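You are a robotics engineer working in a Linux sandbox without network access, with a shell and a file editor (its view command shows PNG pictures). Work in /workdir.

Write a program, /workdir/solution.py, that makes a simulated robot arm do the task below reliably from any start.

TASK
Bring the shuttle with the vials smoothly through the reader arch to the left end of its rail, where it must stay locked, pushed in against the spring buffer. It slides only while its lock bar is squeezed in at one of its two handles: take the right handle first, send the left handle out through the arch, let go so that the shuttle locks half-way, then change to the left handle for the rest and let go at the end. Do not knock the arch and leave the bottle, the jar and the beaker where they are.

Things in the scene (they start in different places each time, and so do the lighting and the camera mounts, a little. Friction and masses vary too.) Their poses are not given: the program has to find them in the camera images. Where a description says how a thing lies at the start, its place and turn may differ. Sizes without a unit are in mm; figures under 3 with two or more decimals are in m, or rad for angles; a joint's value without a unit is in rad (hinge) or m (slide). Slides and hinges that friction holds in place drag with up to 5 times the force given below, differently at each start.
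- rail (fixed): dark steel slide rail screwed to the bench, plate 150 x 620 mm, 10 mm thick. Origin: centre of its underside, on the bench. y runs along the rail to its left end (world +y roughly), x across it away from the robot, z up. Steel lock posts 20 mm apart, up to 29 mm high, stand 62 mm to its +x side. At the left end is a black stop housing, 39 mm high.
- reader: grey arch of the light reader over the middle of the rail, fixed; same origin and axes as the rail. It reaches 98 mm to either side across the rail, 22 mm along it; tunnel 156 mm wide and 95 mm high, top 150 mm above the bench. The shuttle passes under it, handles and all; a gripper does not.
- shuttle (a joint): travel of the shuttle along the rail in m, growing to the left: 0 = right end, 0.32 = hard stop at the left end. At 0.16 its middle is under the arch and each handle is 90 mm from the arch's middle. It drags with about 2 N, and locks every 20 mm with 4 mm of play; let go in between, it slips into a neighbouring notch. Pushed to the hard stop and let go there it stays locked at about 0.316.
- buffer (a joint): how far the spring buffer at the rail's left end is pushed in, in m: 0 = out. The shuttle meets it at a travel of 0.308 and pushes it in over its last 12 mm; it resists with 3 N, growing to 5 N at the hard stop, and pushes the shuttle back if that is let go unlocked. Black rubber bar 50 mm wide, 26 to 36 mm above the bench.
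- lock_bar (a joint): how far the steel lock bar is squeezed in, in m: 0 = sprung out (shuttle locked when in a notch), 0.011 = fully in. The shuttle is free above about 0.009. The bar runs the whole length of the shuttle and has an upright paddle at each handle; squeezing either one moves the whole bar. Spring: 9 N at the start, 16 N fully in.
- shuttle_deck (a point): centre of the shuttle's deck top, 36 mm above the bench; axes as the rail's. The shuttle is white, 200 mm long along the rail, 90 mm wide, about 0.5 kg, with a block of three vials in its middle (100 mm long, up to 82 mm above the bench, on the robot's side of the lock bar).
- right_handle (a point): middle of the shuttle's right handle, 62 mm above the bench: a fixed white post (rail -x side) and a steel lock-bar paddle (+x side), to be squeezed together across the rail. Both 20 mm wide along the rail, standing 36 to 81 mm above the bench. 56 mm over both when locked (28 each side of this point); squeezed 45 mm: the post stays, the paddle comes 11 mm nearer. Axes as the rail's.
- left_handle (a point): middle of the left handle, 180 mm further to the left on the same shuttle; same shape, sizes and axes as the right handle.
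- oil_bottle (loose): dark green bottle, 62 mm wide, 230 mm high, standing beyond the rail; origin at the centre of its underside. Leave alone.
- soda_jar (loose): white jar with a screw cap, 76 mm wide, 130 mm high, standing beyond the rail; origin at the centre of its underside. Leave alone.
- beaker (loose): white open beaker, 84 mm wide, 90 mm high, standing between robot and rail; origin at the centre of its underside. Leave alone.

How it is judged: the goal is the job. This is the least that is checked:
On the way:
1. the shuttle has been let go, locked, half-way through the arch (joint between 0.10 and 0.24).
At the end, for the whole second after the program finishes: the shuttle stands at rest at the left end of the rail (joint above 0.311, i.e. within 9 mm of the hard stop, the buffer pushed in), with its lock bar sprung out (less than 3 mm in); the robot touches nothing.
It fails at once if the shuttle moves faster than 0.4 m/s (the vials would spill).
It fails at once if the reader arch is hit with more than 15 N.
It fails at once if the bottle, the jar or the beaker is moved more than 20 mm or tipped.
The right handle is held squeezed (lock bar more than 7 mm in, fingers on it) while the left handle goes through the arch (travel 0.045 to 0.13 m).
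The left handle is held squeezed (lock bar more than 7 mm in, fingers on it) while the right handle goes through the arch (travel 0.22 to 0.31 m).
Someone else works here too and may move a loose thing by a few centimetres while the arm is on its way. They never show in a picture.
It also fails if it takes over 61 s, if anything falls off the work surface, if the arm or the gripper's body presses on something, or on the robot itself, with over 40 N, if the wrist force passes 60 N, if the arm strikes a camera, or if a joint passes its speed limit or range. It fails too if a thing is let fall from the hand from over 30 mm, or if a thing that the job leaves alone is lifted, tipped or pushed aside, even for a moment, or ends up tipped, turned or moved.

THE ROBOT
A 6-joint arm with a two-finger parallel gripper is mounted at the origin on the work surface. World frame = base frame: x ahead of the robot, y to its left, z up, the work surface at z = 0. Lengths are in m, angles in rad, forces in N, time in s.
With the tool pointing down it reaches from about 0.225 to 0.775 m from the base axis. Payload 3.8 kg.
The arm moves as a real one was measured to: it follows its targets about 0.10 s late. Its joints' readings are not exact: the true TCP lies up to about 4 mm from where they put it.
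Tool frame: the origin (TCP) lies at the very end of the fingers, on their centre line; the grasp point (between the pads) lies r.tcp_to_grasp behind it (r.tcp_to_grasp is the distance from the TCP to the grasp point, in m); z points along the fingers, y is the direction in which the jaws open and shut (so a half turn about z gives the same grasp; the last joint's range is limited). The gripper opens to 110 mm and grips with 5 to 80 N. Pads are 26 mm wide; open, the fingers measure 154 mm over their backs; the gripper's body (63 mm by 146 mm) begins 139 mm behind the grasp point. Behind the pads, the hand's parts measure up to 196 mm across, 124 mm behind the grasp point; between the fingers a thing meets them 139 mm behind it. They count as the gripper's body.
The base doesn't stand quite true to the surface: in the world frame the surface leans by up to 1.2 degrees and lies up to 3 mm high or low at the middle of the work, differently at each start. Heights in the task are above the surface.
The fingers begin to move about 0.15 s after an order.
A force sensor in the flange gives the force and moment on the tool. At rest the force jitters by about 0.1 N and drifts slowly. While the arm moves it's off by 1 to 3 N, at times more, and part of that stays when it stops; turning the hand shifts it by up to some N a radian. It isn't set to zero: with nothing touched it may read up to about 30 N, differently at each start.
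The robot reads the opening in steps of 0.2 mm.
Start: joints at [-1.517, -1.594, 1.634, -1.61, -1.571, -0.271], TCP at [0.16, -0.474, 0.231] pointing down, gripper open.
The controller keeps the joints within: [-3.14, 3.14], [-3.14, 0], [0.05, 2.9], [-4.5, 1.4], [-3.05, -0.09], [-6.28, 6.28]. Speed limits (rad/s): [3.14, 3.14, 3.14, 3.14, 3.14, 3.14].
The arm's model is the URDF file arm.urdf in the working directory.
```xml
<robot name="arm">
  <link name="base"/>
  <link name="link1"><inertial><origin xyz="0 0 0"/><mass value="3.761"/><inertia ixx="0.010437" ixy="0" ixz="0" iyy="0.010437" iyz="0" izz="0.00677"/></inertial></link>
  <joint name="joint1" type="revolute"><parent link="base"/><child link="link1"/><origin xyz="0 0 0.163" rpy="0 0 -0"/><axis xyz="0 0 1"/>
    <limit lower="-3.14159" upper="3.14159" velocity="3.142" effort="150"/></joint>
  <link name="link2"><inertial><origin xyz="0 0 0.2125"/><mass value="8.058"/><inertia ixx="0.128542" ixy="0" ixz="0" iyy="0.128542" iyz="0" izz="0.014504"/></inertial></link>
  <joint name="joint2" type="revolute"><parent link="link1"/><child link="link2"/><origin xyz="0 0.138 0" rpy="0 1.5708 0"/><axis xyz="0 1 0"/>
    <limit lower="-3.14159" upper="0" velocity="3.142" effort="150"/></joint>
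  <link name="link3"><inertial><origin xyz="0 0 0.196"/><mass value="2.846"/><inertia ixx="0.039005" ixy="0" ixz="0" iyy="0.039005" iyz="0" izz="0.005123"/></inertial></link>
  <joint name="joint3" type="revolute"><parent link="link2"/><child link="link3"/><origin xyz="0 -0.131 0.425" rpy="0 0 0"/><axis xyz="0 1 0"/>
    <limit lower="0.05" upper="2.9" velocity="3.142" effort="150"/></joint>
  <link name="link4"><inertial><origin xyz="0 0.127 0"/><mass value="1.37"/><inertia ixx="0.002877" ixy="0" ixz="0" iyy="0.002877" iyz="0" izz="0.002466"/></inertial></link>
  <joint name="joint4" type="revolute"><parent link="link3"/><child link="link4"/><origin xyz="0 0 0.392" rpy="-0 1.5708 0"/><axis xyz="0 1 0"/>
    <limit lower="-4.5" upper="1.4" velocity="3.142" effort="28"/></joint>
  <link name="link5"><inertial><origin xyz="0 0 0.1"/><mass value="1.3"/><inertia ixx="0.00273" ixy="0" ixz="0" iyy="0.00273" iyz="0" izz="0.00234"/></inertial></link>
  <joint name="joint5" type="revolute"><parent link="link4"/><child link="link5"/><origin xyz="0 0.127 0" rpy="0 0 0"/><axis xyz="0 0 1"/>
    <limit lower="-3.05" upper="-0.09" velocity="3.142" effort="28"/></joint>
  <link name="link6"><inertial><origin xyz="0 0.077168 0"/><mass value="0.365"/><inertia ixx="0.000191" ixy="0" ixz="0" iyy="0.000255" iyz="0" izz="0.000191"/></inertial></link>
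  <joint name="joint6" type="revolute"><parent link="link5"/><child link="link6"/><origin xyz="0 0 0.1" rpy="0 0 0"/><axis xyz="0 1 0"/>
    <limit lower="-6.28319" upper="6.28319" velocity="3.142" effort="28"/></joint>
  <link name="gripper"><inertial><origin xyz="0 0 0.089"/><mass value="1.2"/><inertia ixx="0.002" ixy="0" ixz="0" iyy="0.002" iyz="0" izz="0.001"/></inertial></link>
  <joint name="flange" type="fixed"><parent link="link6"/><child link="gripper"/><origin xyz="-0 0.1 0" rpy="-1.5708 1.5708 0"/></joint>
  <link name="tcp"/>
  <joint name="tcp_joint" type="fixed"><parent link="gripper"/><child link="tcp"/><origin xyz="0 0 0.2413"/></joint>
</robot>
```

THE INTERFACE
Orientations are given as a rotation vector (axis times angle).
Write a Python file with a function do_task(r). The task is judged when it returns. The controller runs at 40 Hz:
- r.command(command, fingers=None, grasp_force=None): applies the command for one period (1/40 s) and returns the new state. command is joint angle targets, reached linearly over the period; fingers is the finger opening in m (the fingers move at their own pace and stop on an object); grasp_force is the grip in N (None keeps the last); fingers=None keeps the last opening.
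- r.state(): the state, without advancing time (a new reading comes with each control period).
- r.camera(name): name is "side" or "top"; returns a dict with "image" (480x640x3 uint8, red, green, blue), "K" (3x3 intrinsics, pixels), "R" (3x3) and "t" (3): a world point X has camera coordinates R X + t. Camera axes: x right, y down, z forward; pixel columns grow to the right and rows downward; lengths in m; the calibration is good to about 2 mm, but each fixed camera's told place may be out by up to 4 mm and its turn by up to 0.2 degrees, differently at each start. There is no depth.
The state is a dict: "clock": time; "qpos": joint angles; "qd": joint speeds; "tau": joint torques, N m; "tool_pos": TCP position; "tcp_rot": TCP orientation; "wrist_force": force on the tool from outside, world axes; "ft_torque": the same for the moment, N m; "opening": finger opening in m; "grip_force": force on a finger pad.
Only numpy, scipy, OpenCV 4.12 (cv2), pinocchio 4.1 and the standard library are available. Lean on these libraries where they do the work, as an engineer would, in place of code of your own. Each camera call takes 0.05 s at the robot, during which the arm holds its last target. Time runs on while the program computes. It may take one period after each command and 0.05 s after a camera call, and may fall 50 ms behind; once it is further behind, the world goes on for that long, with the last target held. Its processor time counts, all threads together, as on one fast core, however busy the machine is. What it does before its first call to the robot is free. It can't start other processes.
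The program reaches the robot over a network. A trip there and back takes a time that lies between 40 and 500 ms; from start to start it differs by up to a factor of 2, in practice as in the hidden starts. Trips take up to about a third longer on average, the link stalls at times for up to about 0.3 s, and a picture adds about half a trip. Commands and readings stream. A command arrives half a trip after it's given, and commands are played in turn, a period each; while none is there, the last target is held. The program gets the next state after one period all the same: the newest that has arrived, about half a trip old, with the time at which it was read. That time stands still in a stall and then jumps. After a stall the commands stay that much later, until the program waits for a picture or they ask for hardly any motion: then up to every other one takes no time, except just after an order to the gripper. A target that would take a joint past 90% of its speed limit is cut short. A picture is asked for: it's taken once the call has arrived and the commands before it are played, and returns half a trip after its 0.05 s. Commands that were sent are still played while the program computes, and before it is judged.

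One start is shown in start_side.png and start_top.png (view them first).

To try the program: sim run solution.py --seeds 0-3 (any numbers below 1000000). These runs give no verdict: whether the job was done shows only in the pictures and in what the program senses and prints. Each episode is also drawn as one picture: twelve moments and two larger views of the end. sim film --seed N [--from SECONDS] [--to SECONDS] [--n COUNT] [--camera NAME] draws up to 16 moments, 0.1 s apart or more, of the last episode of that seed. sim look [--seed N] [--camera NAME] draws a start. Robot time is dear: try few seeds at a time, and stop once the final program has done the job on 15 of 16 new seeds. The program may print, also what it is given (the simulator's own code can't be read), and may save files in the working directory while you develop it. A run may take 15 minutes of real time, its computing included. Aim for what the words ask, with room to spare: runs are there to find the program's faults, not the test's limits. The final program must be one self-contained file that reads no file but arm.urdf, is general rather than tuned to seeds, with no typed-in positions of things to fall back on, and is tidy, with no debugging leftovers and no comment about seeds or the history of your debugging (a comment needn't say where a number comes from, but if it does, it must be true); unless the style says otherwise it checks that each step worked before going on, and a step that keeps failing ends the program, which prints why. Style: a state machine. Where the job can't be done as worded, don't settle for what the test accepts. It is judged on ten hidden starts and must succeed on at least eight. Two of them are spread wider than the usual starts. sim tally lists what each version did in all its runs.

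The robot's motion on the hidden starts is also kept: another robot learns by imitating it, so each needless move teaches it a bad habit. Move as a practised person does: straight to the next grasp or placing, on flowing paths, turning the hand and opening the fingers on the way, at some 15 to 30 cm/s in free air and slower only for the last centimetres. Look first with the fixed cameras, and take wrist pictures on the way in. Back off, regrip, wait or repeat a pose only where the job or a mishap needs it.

View /workdir/start_side.png

View /workdir/start_top.png

```bash
cd /workdir; ls -la; cat arm.urdf | head -5; sim --help; sim run --help; sim look --help; sim film --help; nproc; python3 -V
```

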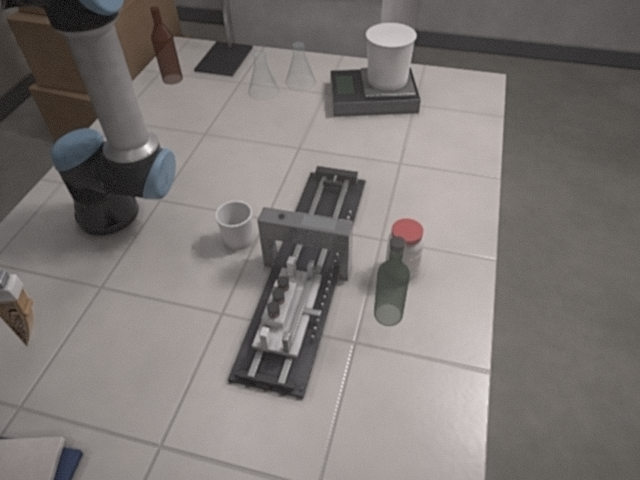

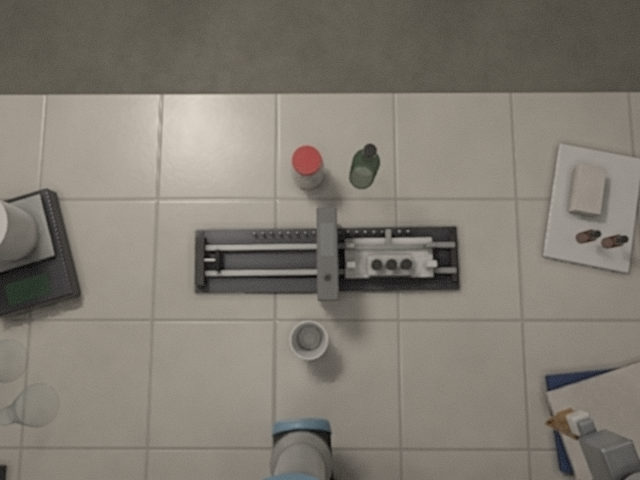

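```text
total 776
drwxr-xr-x  3 agent agent   4096 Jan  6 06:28 .
drwxr-xr-x 23 root  root    4096 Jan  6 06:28 ..
-rw-r--r--  1 agent agent   2853 Jan  1  1970 arm.urdf
drwxr-xr-x  2 agent agent   4096 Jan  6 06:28 pics
-rw-r--r--  1 agent agent 398613 Jan  1  1970 start_side.png
-rw-r--r--  1 agent agent 375223 Jan  1  1970 start_top.png
<robot name="arm">
  <link name="base"/>
  <link name="link1"><inertial><origin xyz="0 0 0"/><mass value="3.761"/><inertia ixx="0.010437" ixy="0" ixz="0" iyy="0.010437" iyz="0" izz="0.00677"/></inertial></link>
  <joint name="joint1" type="revolute"><parent link="base"/><child link="link1"/><origin xyz="0 0 0.163" rpy="0 0 -0"/><axis xyz="0 0 1"/>
    <limit lower="-3.14159" upper="3.14159" velocity="3.142" effort="150"/></joint>
usage: sim [-h] {run,look,film,tally} ...

positional arguments:
  {run,look,film,tally}

options:
  -h, --help            show this help message and exit
usage: sim run [-h] [--seeds SEEDS] [--film] program

positional arguments:
  program

options:
  -h, --help     show this help message and exit
  --seeds SEEDS
  --film
usage: sim look [-h] [--seed SEED] [--camera CAMERA]

options:
  -h, --help       show this help message and exit
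  --seed SEED
  --camera CAMERA
usage: sim film [-h] [--seed SEED] [--from START] [--to STOP] [--n N]
                [--camera CAMERA]

options:
  -h, --help       show this help message and exit
  --seed SEED
  --from START
  --to STOP
  --n N
  --camera CAMERA
4
Python 3.13.15
```

```bash
cd /workdir; mkdir -p dev data; cat > dev/cap.py <<'E'
import numpy as np, pickle, time, os
def do_task(r):
    s=r.state(); out={'s':s}
    for n in ('top','side'):
        out[n]=r.camera(n); print(n, r.state()['clock'])
    print(s, r.tcp_to_grasp)
    for n in ('top','side'):
        c=out[n]; print(c['K'],c['R'],-c['R'].T@c['t'])
    i=len(os.listdir('data'))
    pickle.dump(out,open('data/c%03d.pkl'%i,'wb'))
E
sim run dev/cap.py --seeds 0-1; ls data pics; sim look --seed 5; sim tally
```

```text
seed 0: ran (1.56 s)
  peaks (forces smoothed over 0.04 s; joint_speed as a share of its limit): {'wrist_N': 0.03, 'joint_speed': 0.0}
  printed:
    top 0.1
    side 0.225
    {'clock': 0.0, 'qpos': array([-1.517304, -1.594296,  1.6338  , -1.610304, -1.5708  , -0.271308]), 'qd': array([ 5.51421015e-04, -3.99618840e-04, -1.15862162e-03, -7.13769115e-05,
           -9.90287872e-04,  6.92844979e-05]), 'tau': array([-1.53887410e-01, -2.28992917e+01, -2.46124892e+01, -2.88960128e+00,
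           -1.86313581e-03,  1.31398586e-02]), 'tool_pos': array([ 0.15956253, -0.47385547,  0.23110148]), 'tcp_rot': array([-1.83303276e+00, -2.55139016e+00,  8.11146508e-06]), 'wrist_force': array([  3.51313626,   6.17186702, -10.30085397]), 'ft_torque': array([ 0.21617462, -0.2196762 , -0.05667294]), 'grip_force': 0.0, 'opening': 0.11051699999999999} 0.0189
    [[535.44305269   0.         313.92508955]
     [  0.         535.44305269 233.76146491]
     [  0.           0.           1.        ]] [[-0.0059044  -0.99993962 -0.00926773]
     [-0.98990273  0.00715723 -0.14156753]
     [ 0.14162531  0.00833828 -0.98988522]] [ 0.41026826 -0.05128303  1.26841579]
    [[520.42196583   0.         322.50718722]
     [  0.         520.42196583 240.70454289]
     [  0.           0.           1.        ]] [[ 0.9631794   0.26868218  0.00976403]
     [ 0.20151534 -0.69740417 -0.68776376]
     [-0.1779804   0.66440749 -0.72586891]] [ 0.78610471 -0.79356466  0.89346683]
seed 1: ran (1.59 s)
  peaks (forces smoothed over 0.04 s; joint_speed as a share of its limit): {'wrist_N': 0.05, 'joint_speed': 0.0}
  printed:
    top 0.1083
    side 0.25
    {'clock': 0.0, 'qpos': array([-1.517304, -1.594296,  1.6338  , -1.610304, -1.5708  , -0.271296]), 'qd': array([-0.00047719,  0.00020996, -0.00117703,  0.00052604,  0.00049848,
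            0.00129902]), 'tau': array([  0.43803607, -23.4297735 , -24.5548171 ,  -2.8548834 ,
             0.07881756,   0.03070759]), 'tool_pos': array([ 0.15956253, -0.47385547,  0.23110148]), 'tcp_rot': array([-1.83304807e+00, -2.55137916e+00,  8.11147040e-06]), 'wrist_force': array([ 0.75874849, -6.29762456, -2.66737934]), 'ft_torque': array([-0.06559955,  0.00250639, -0.00537311]), 'grip_force': 0.0, 'opening': 0.11051699999999999} 0.0189
    [[535.44305269   0.         313.92508955]
     [  0.         535.44305269 233.76146491]
     [  0.           0.           1.        ]] [[-0.02007393 -0.99979774 -0.00123059]
     [-0.99082365  0.02005827 -0.13366439]
     [ 0.13366204 -0.00146387 -0.99102589]] [ 0.41616786 -0.02593054  1.29118049]
    [[520.42196583   0.         322.50718722]
     [  0.         520.42196583 240.70454289]
     [  0.           0.           1.        ]] [[ 0.96916816  0.24382827 -0.03550835]
     [ 0.15687019 -0.72170829 -0.67418758]
     [-0.19001266  0.64783093 -0.73770609]] [ 0.80041625 -0.76803382  0.91056879]
2 run
data:
c000.pkl
c001.pkl

pics:
picture: /workdir/pics/look_1.png
version 1, dev/cap.py: 2 runs, on seeds 0-1; peak wrist force 0 N, highest fall 0 mm, largest shift of a thing to be left alone 0 mm
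The program as it stands hasn't run.
```

```bash
cd /workdir; sim run dev/cap.py --seeds 2-11 | grep -E "seed|top 0|side 0"; cat > dev/mont.py <<'E'
import pickle,cv2,numpy as np,glob
D=[pickle.load(open(f,'rb')) for f in sorted(glob.glob('data/c*.pkl'))]
for n in ('top','side'):
    im=[d[n]['image'][:,:,::-1] for d in D[:12]]
    cv2.imwrite(f'pics/m_{n}.png',np.vstack([np.hstack(im[i:i+3]) for i in range(0,12,3)]))
d=D[0]
cv2.imwrite('pics/z_top.png',cv2.resize(d['top']['image'][180:330,170:490,::-1],None,fx=5,fy=5,interpolation=cv2.INTER_CUBIC))
cv2.imwrite('pics/z_side.png',cv2.resize(d['side']['image'][150:410,200:420,::-1],None,fx=5,fy=5,interpolation=cv2.INTER_CUBIC))
E
python3 dev/mont.py
```

View /workdir/pics/m_top.png

View /workdir/pics/m_side.png

View /workdir/pics/z_top.png

View /workdir/pics/z_side.png

```text
seed 2: ran (1.67 s)
    top 0.2167
    side 0.3417
seed 3: ran (1.59 s)
    top 0.1083
    side 0.2583
seed 4: ran (1.53 s)
    top 0.1
    side 0.2167
seed 5: ran (1.7 s)
    top 0.0917
    side 0.375
seed 6: ran (1.58 s)
    top 0.1
    side 0.2667
seed 7: ran (1.53 s)
    top 0.0917
    side 0.2167
seed 8: ran (1.54 s)
    top 0.1
    side 0.2167
seed 9: ran (1.53 s)
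    top 0.1
    side 0.2083
seed 10: ran (1.52 s)
    top 0.1
    side 0.2
seed 11: ran (1.52 s)
    top 0.0917
    side 0.2
```

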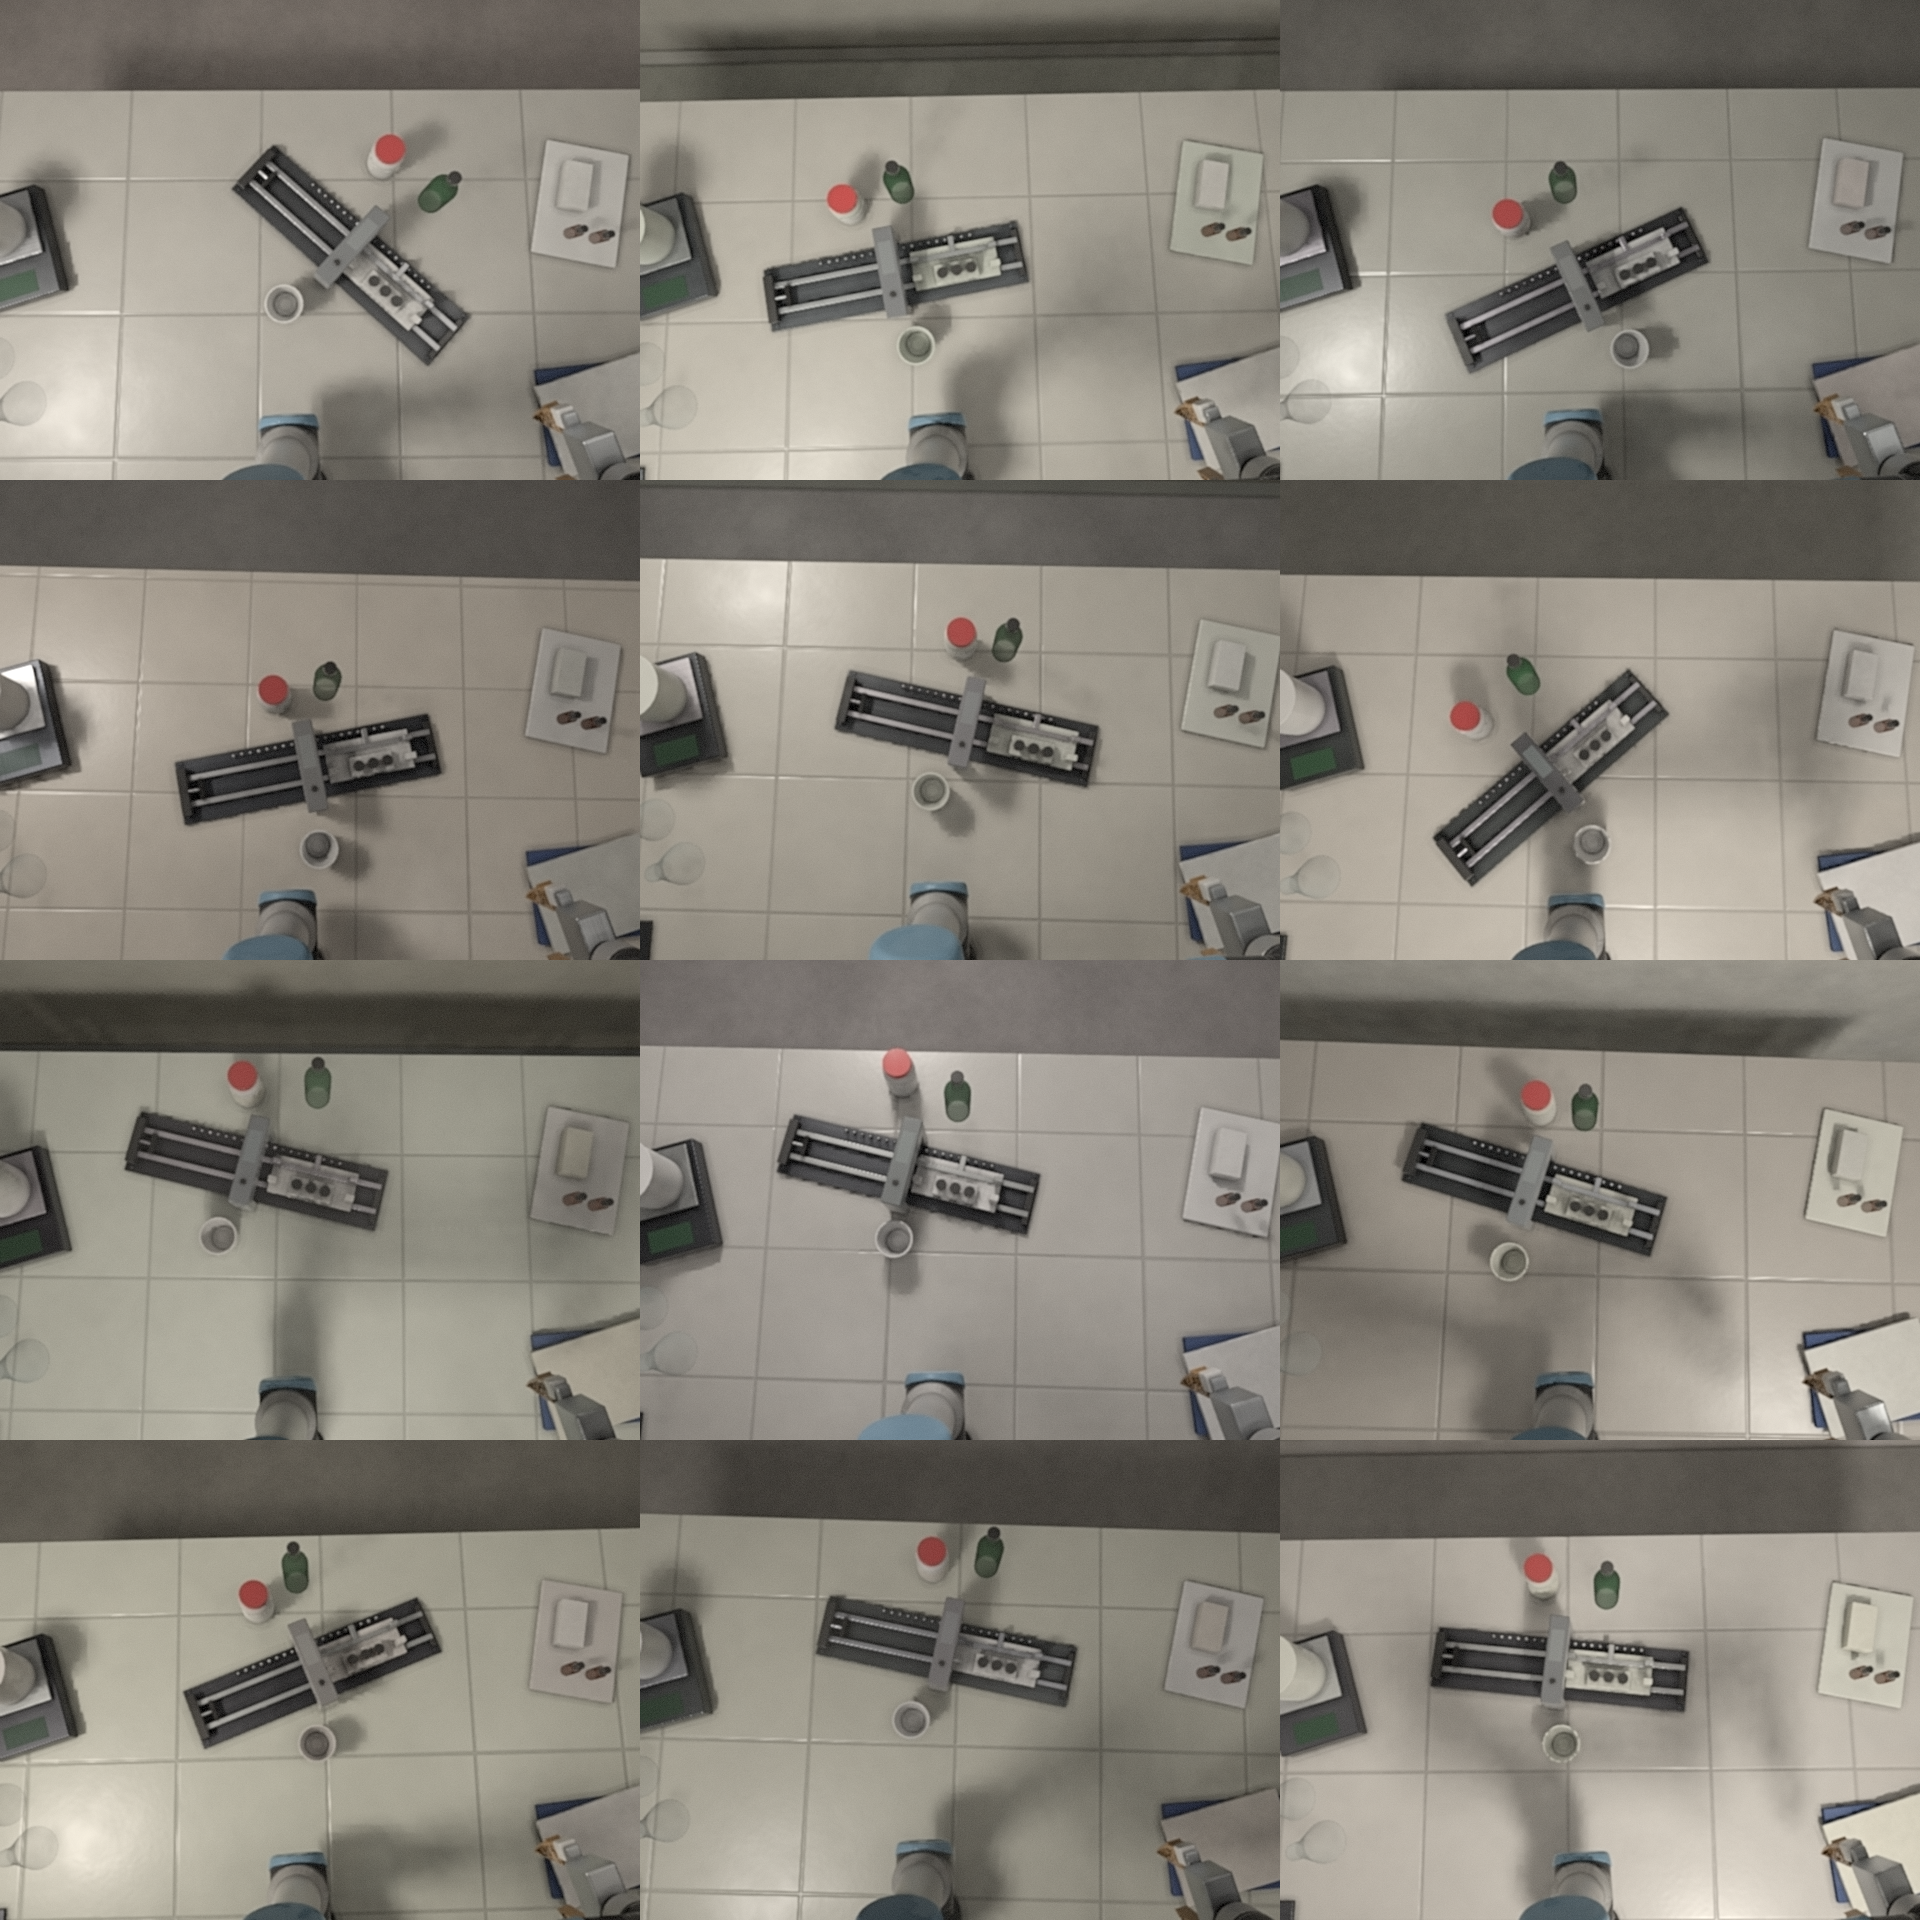

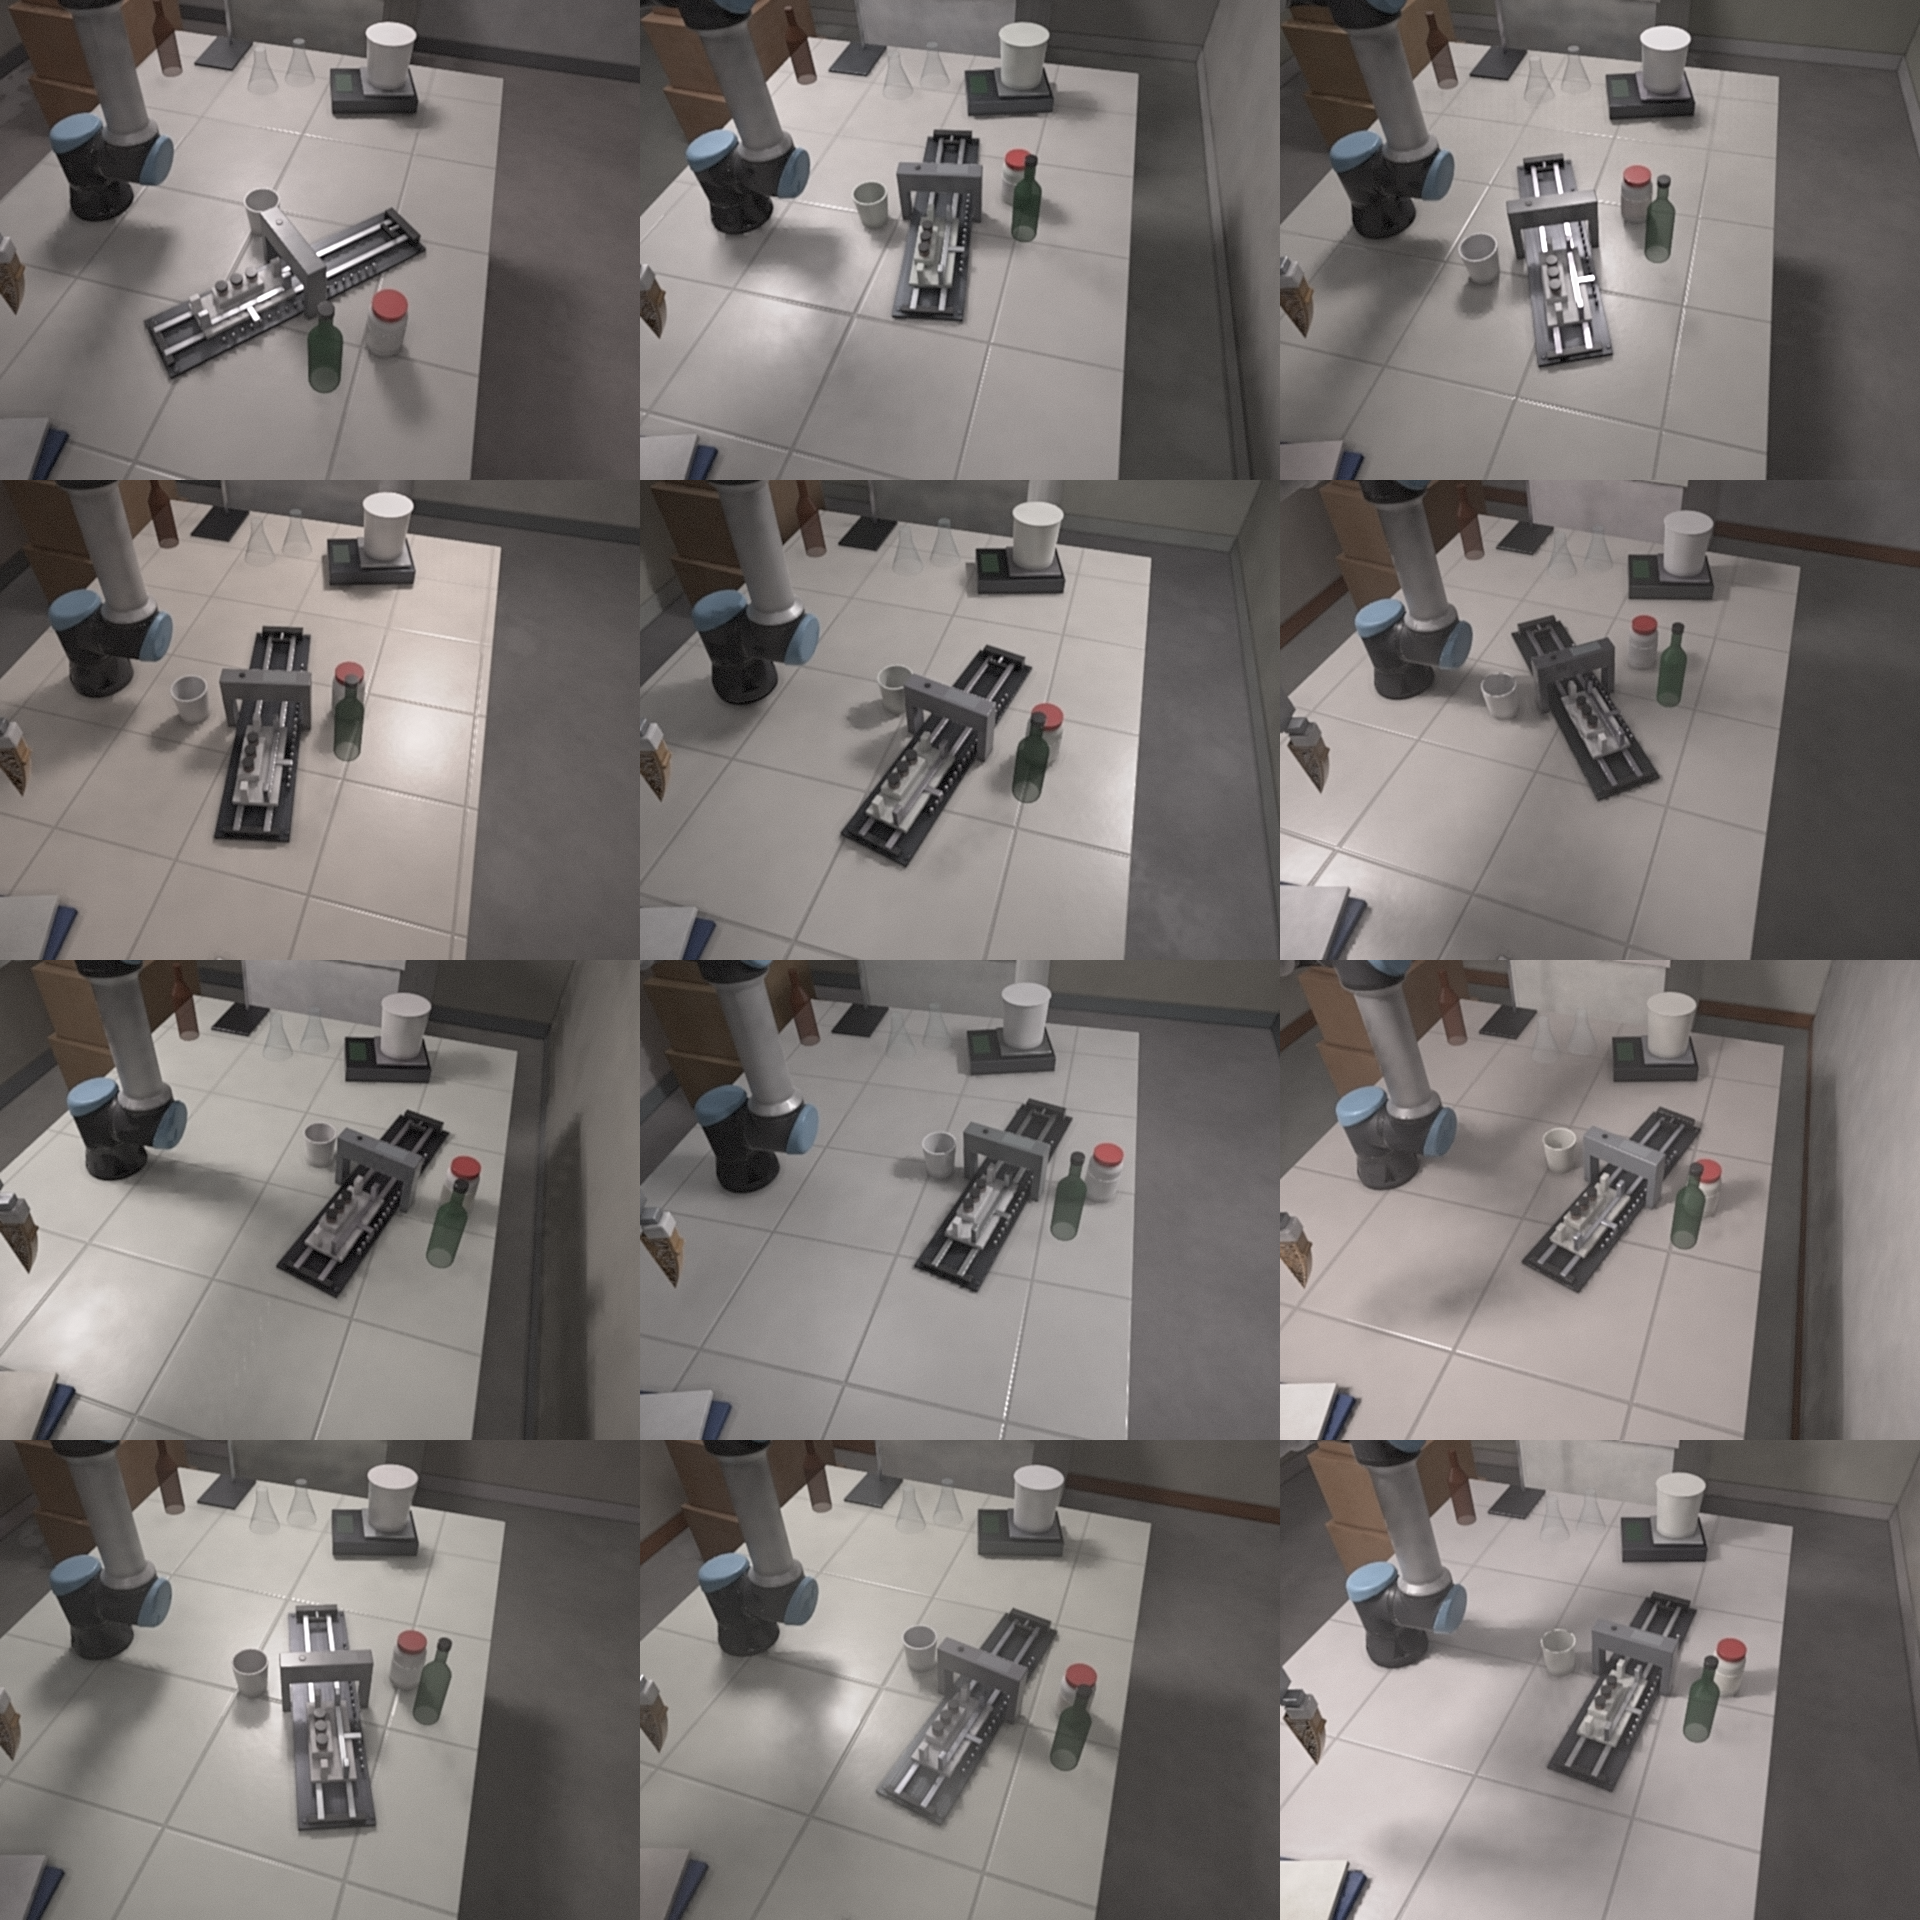

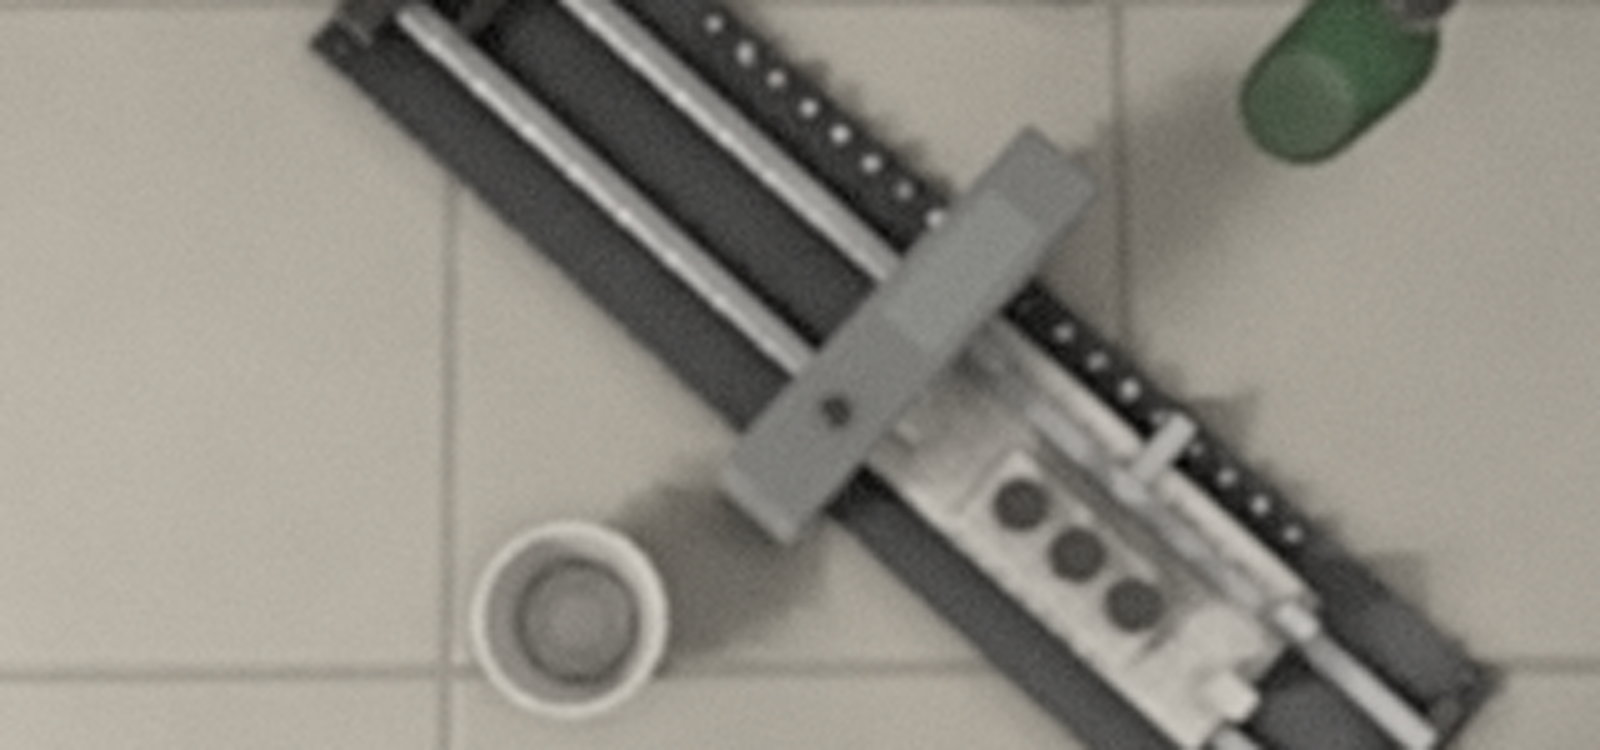

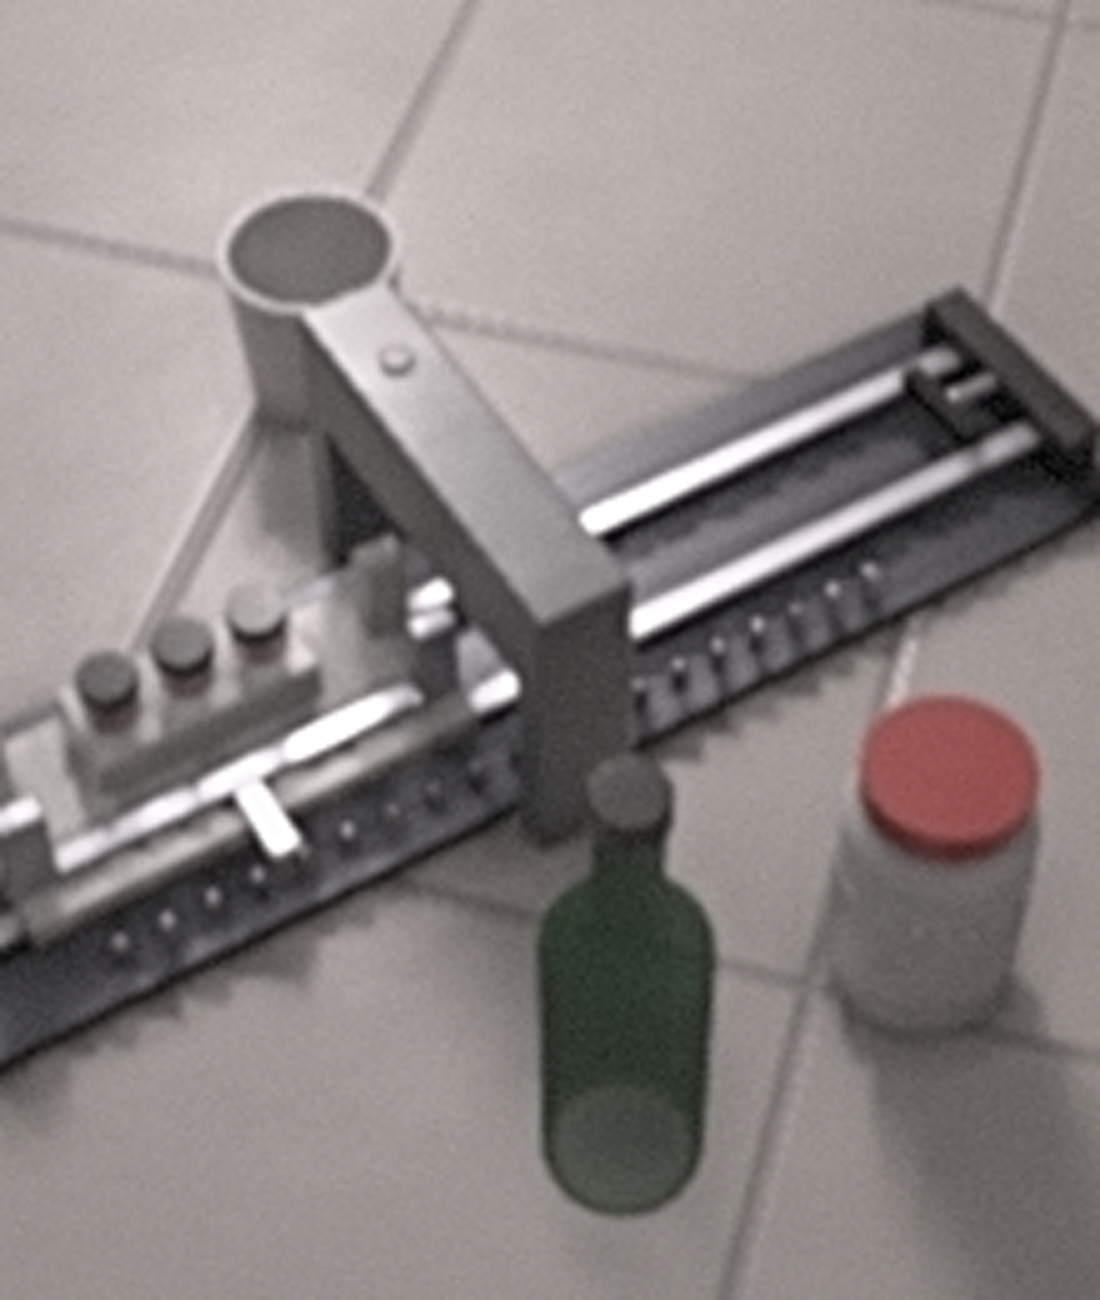

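```bash
cd /workdir; cat > dev/p0.py <<'E'
import pickle,cv2,numpy as np,glob,time
D=[pickle.load(open(f,'rb')) for f in sorted(glob.glob('data/c*.pkl'))]
def project(c,P):
    p=(P@c['R'].T+c['t'])@c['K'].T
    return p[...,:2]/p[...,2:]
def sample(img,uv):
    uv=uv.astype(np.float32)
    return cv2.remap(img,uv[...,0],uv[...,1],cv2.INTER_CUBIC,borderMode=cv2.BORDER_REPLICATE)
def coarse(c):
    g=np.log(cv2.GaussianBlur(c['image'].astype(np.float32).mean(2),(0,0),0.8)+10)
    st=.005
    xs=np.arange(-.05,1.15,st); ys=np.arange(-.7,.7,st)
    X,Y=np.meshgrid(xs,ys,indexing='ij')
    m=sample(g,project(c,np.stack([X,Y,0*X+.01],-1)))
    k=np.arange(-70,71)*st
    U,V=np.meshgrid(k,k,indexing='ij')
    best=(-9,)
    for a in np.radians(np.arange(-80,81,2)):
        x=np.abs(np.cos(a)*U+np.sin(a)*V); y=np.abs(-np.sin(a)*U+np.cos(a)*V)
        d=np.maximum(x-.075,y-.31)
        T=(((d>0)&(d<.02))*1.-((d<0)&(d>-.02))).astype(np.float32); T[T>0]/=(T>0).sum(); T[T<0]/=(T<0).sum()
        s=cv2.matchTemplate(m,T,cv2.TM_CCORR)
        _,v,_,(j,i)=cv2.minMaxLoc(s)
        if v>best[0]: best=(v,xs[i+70],ys[j+70],a)
    return best
if __name__=='__main__':
  rows=[]
  for d in D:
    t=time.time(); b=coarse(d['top']); print(np.round(b,3),np.degrees(b[3]),time.time()-t)
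    _,x0,y0,a=b
    U,V=np.meshgrid(np.arange(.26,-.24,-.001),np.arange(.34,-.34,-.001),indexing='ij')
    P=np.stack([x0+np.cos(a)*U-np.sin(a)*V,y0+np.sin(a)*U+np.cos(a)*V,0*U+.01],-1)
    rows.append(sample(d['top']['image'],project(d['top'],P))[:,:,::-1])
  cv2.imwrite('pics/r.png',np.vstack([np.hstack(rows[i:i+3]) for i in range(0,12,3)]))
E
python3 dev/p0.py
```

View /workdir/pics/r.png

```text
[ 0.551  0.55  -0.12  -0.733] -42.0 0.9996209144592285
[0.546 0.49  0.115 0.175] 10.0 0.9169096946716309
[ 0.648  0.455 -0.005  0.419] 24.000000000000004 0.9161281585693359
[ 0.786  0.46  -0.03   0.209] 12.000000000000002 0.9738917350769043
[ 0.686  0.535 -0.045 -0.209] -12.000000000000002 0.913935661315918
[0.636 0.445 0.075 0.733] 42.0 0.9055500030517578
[ 0.58   0.65   0.1   -0.244] -14.0 0.902073860168457
[ 0.595  0.635  0.1   -0.209] -12.000000000000002 0.9070582389831543
[ 0.649  0.595  0.095 -0.279] -16.0 0.8960485458374023
[ 0.72   0.605 -0.035  0.349] 20.0 0.9037916660308838
[ 0.551  0.625 -0.025 -0.175] -10.0 0.8999419212341309
[ 0.617  0.6    0.065 -0.105] -6.000000000000001 0.9028866291046143
```

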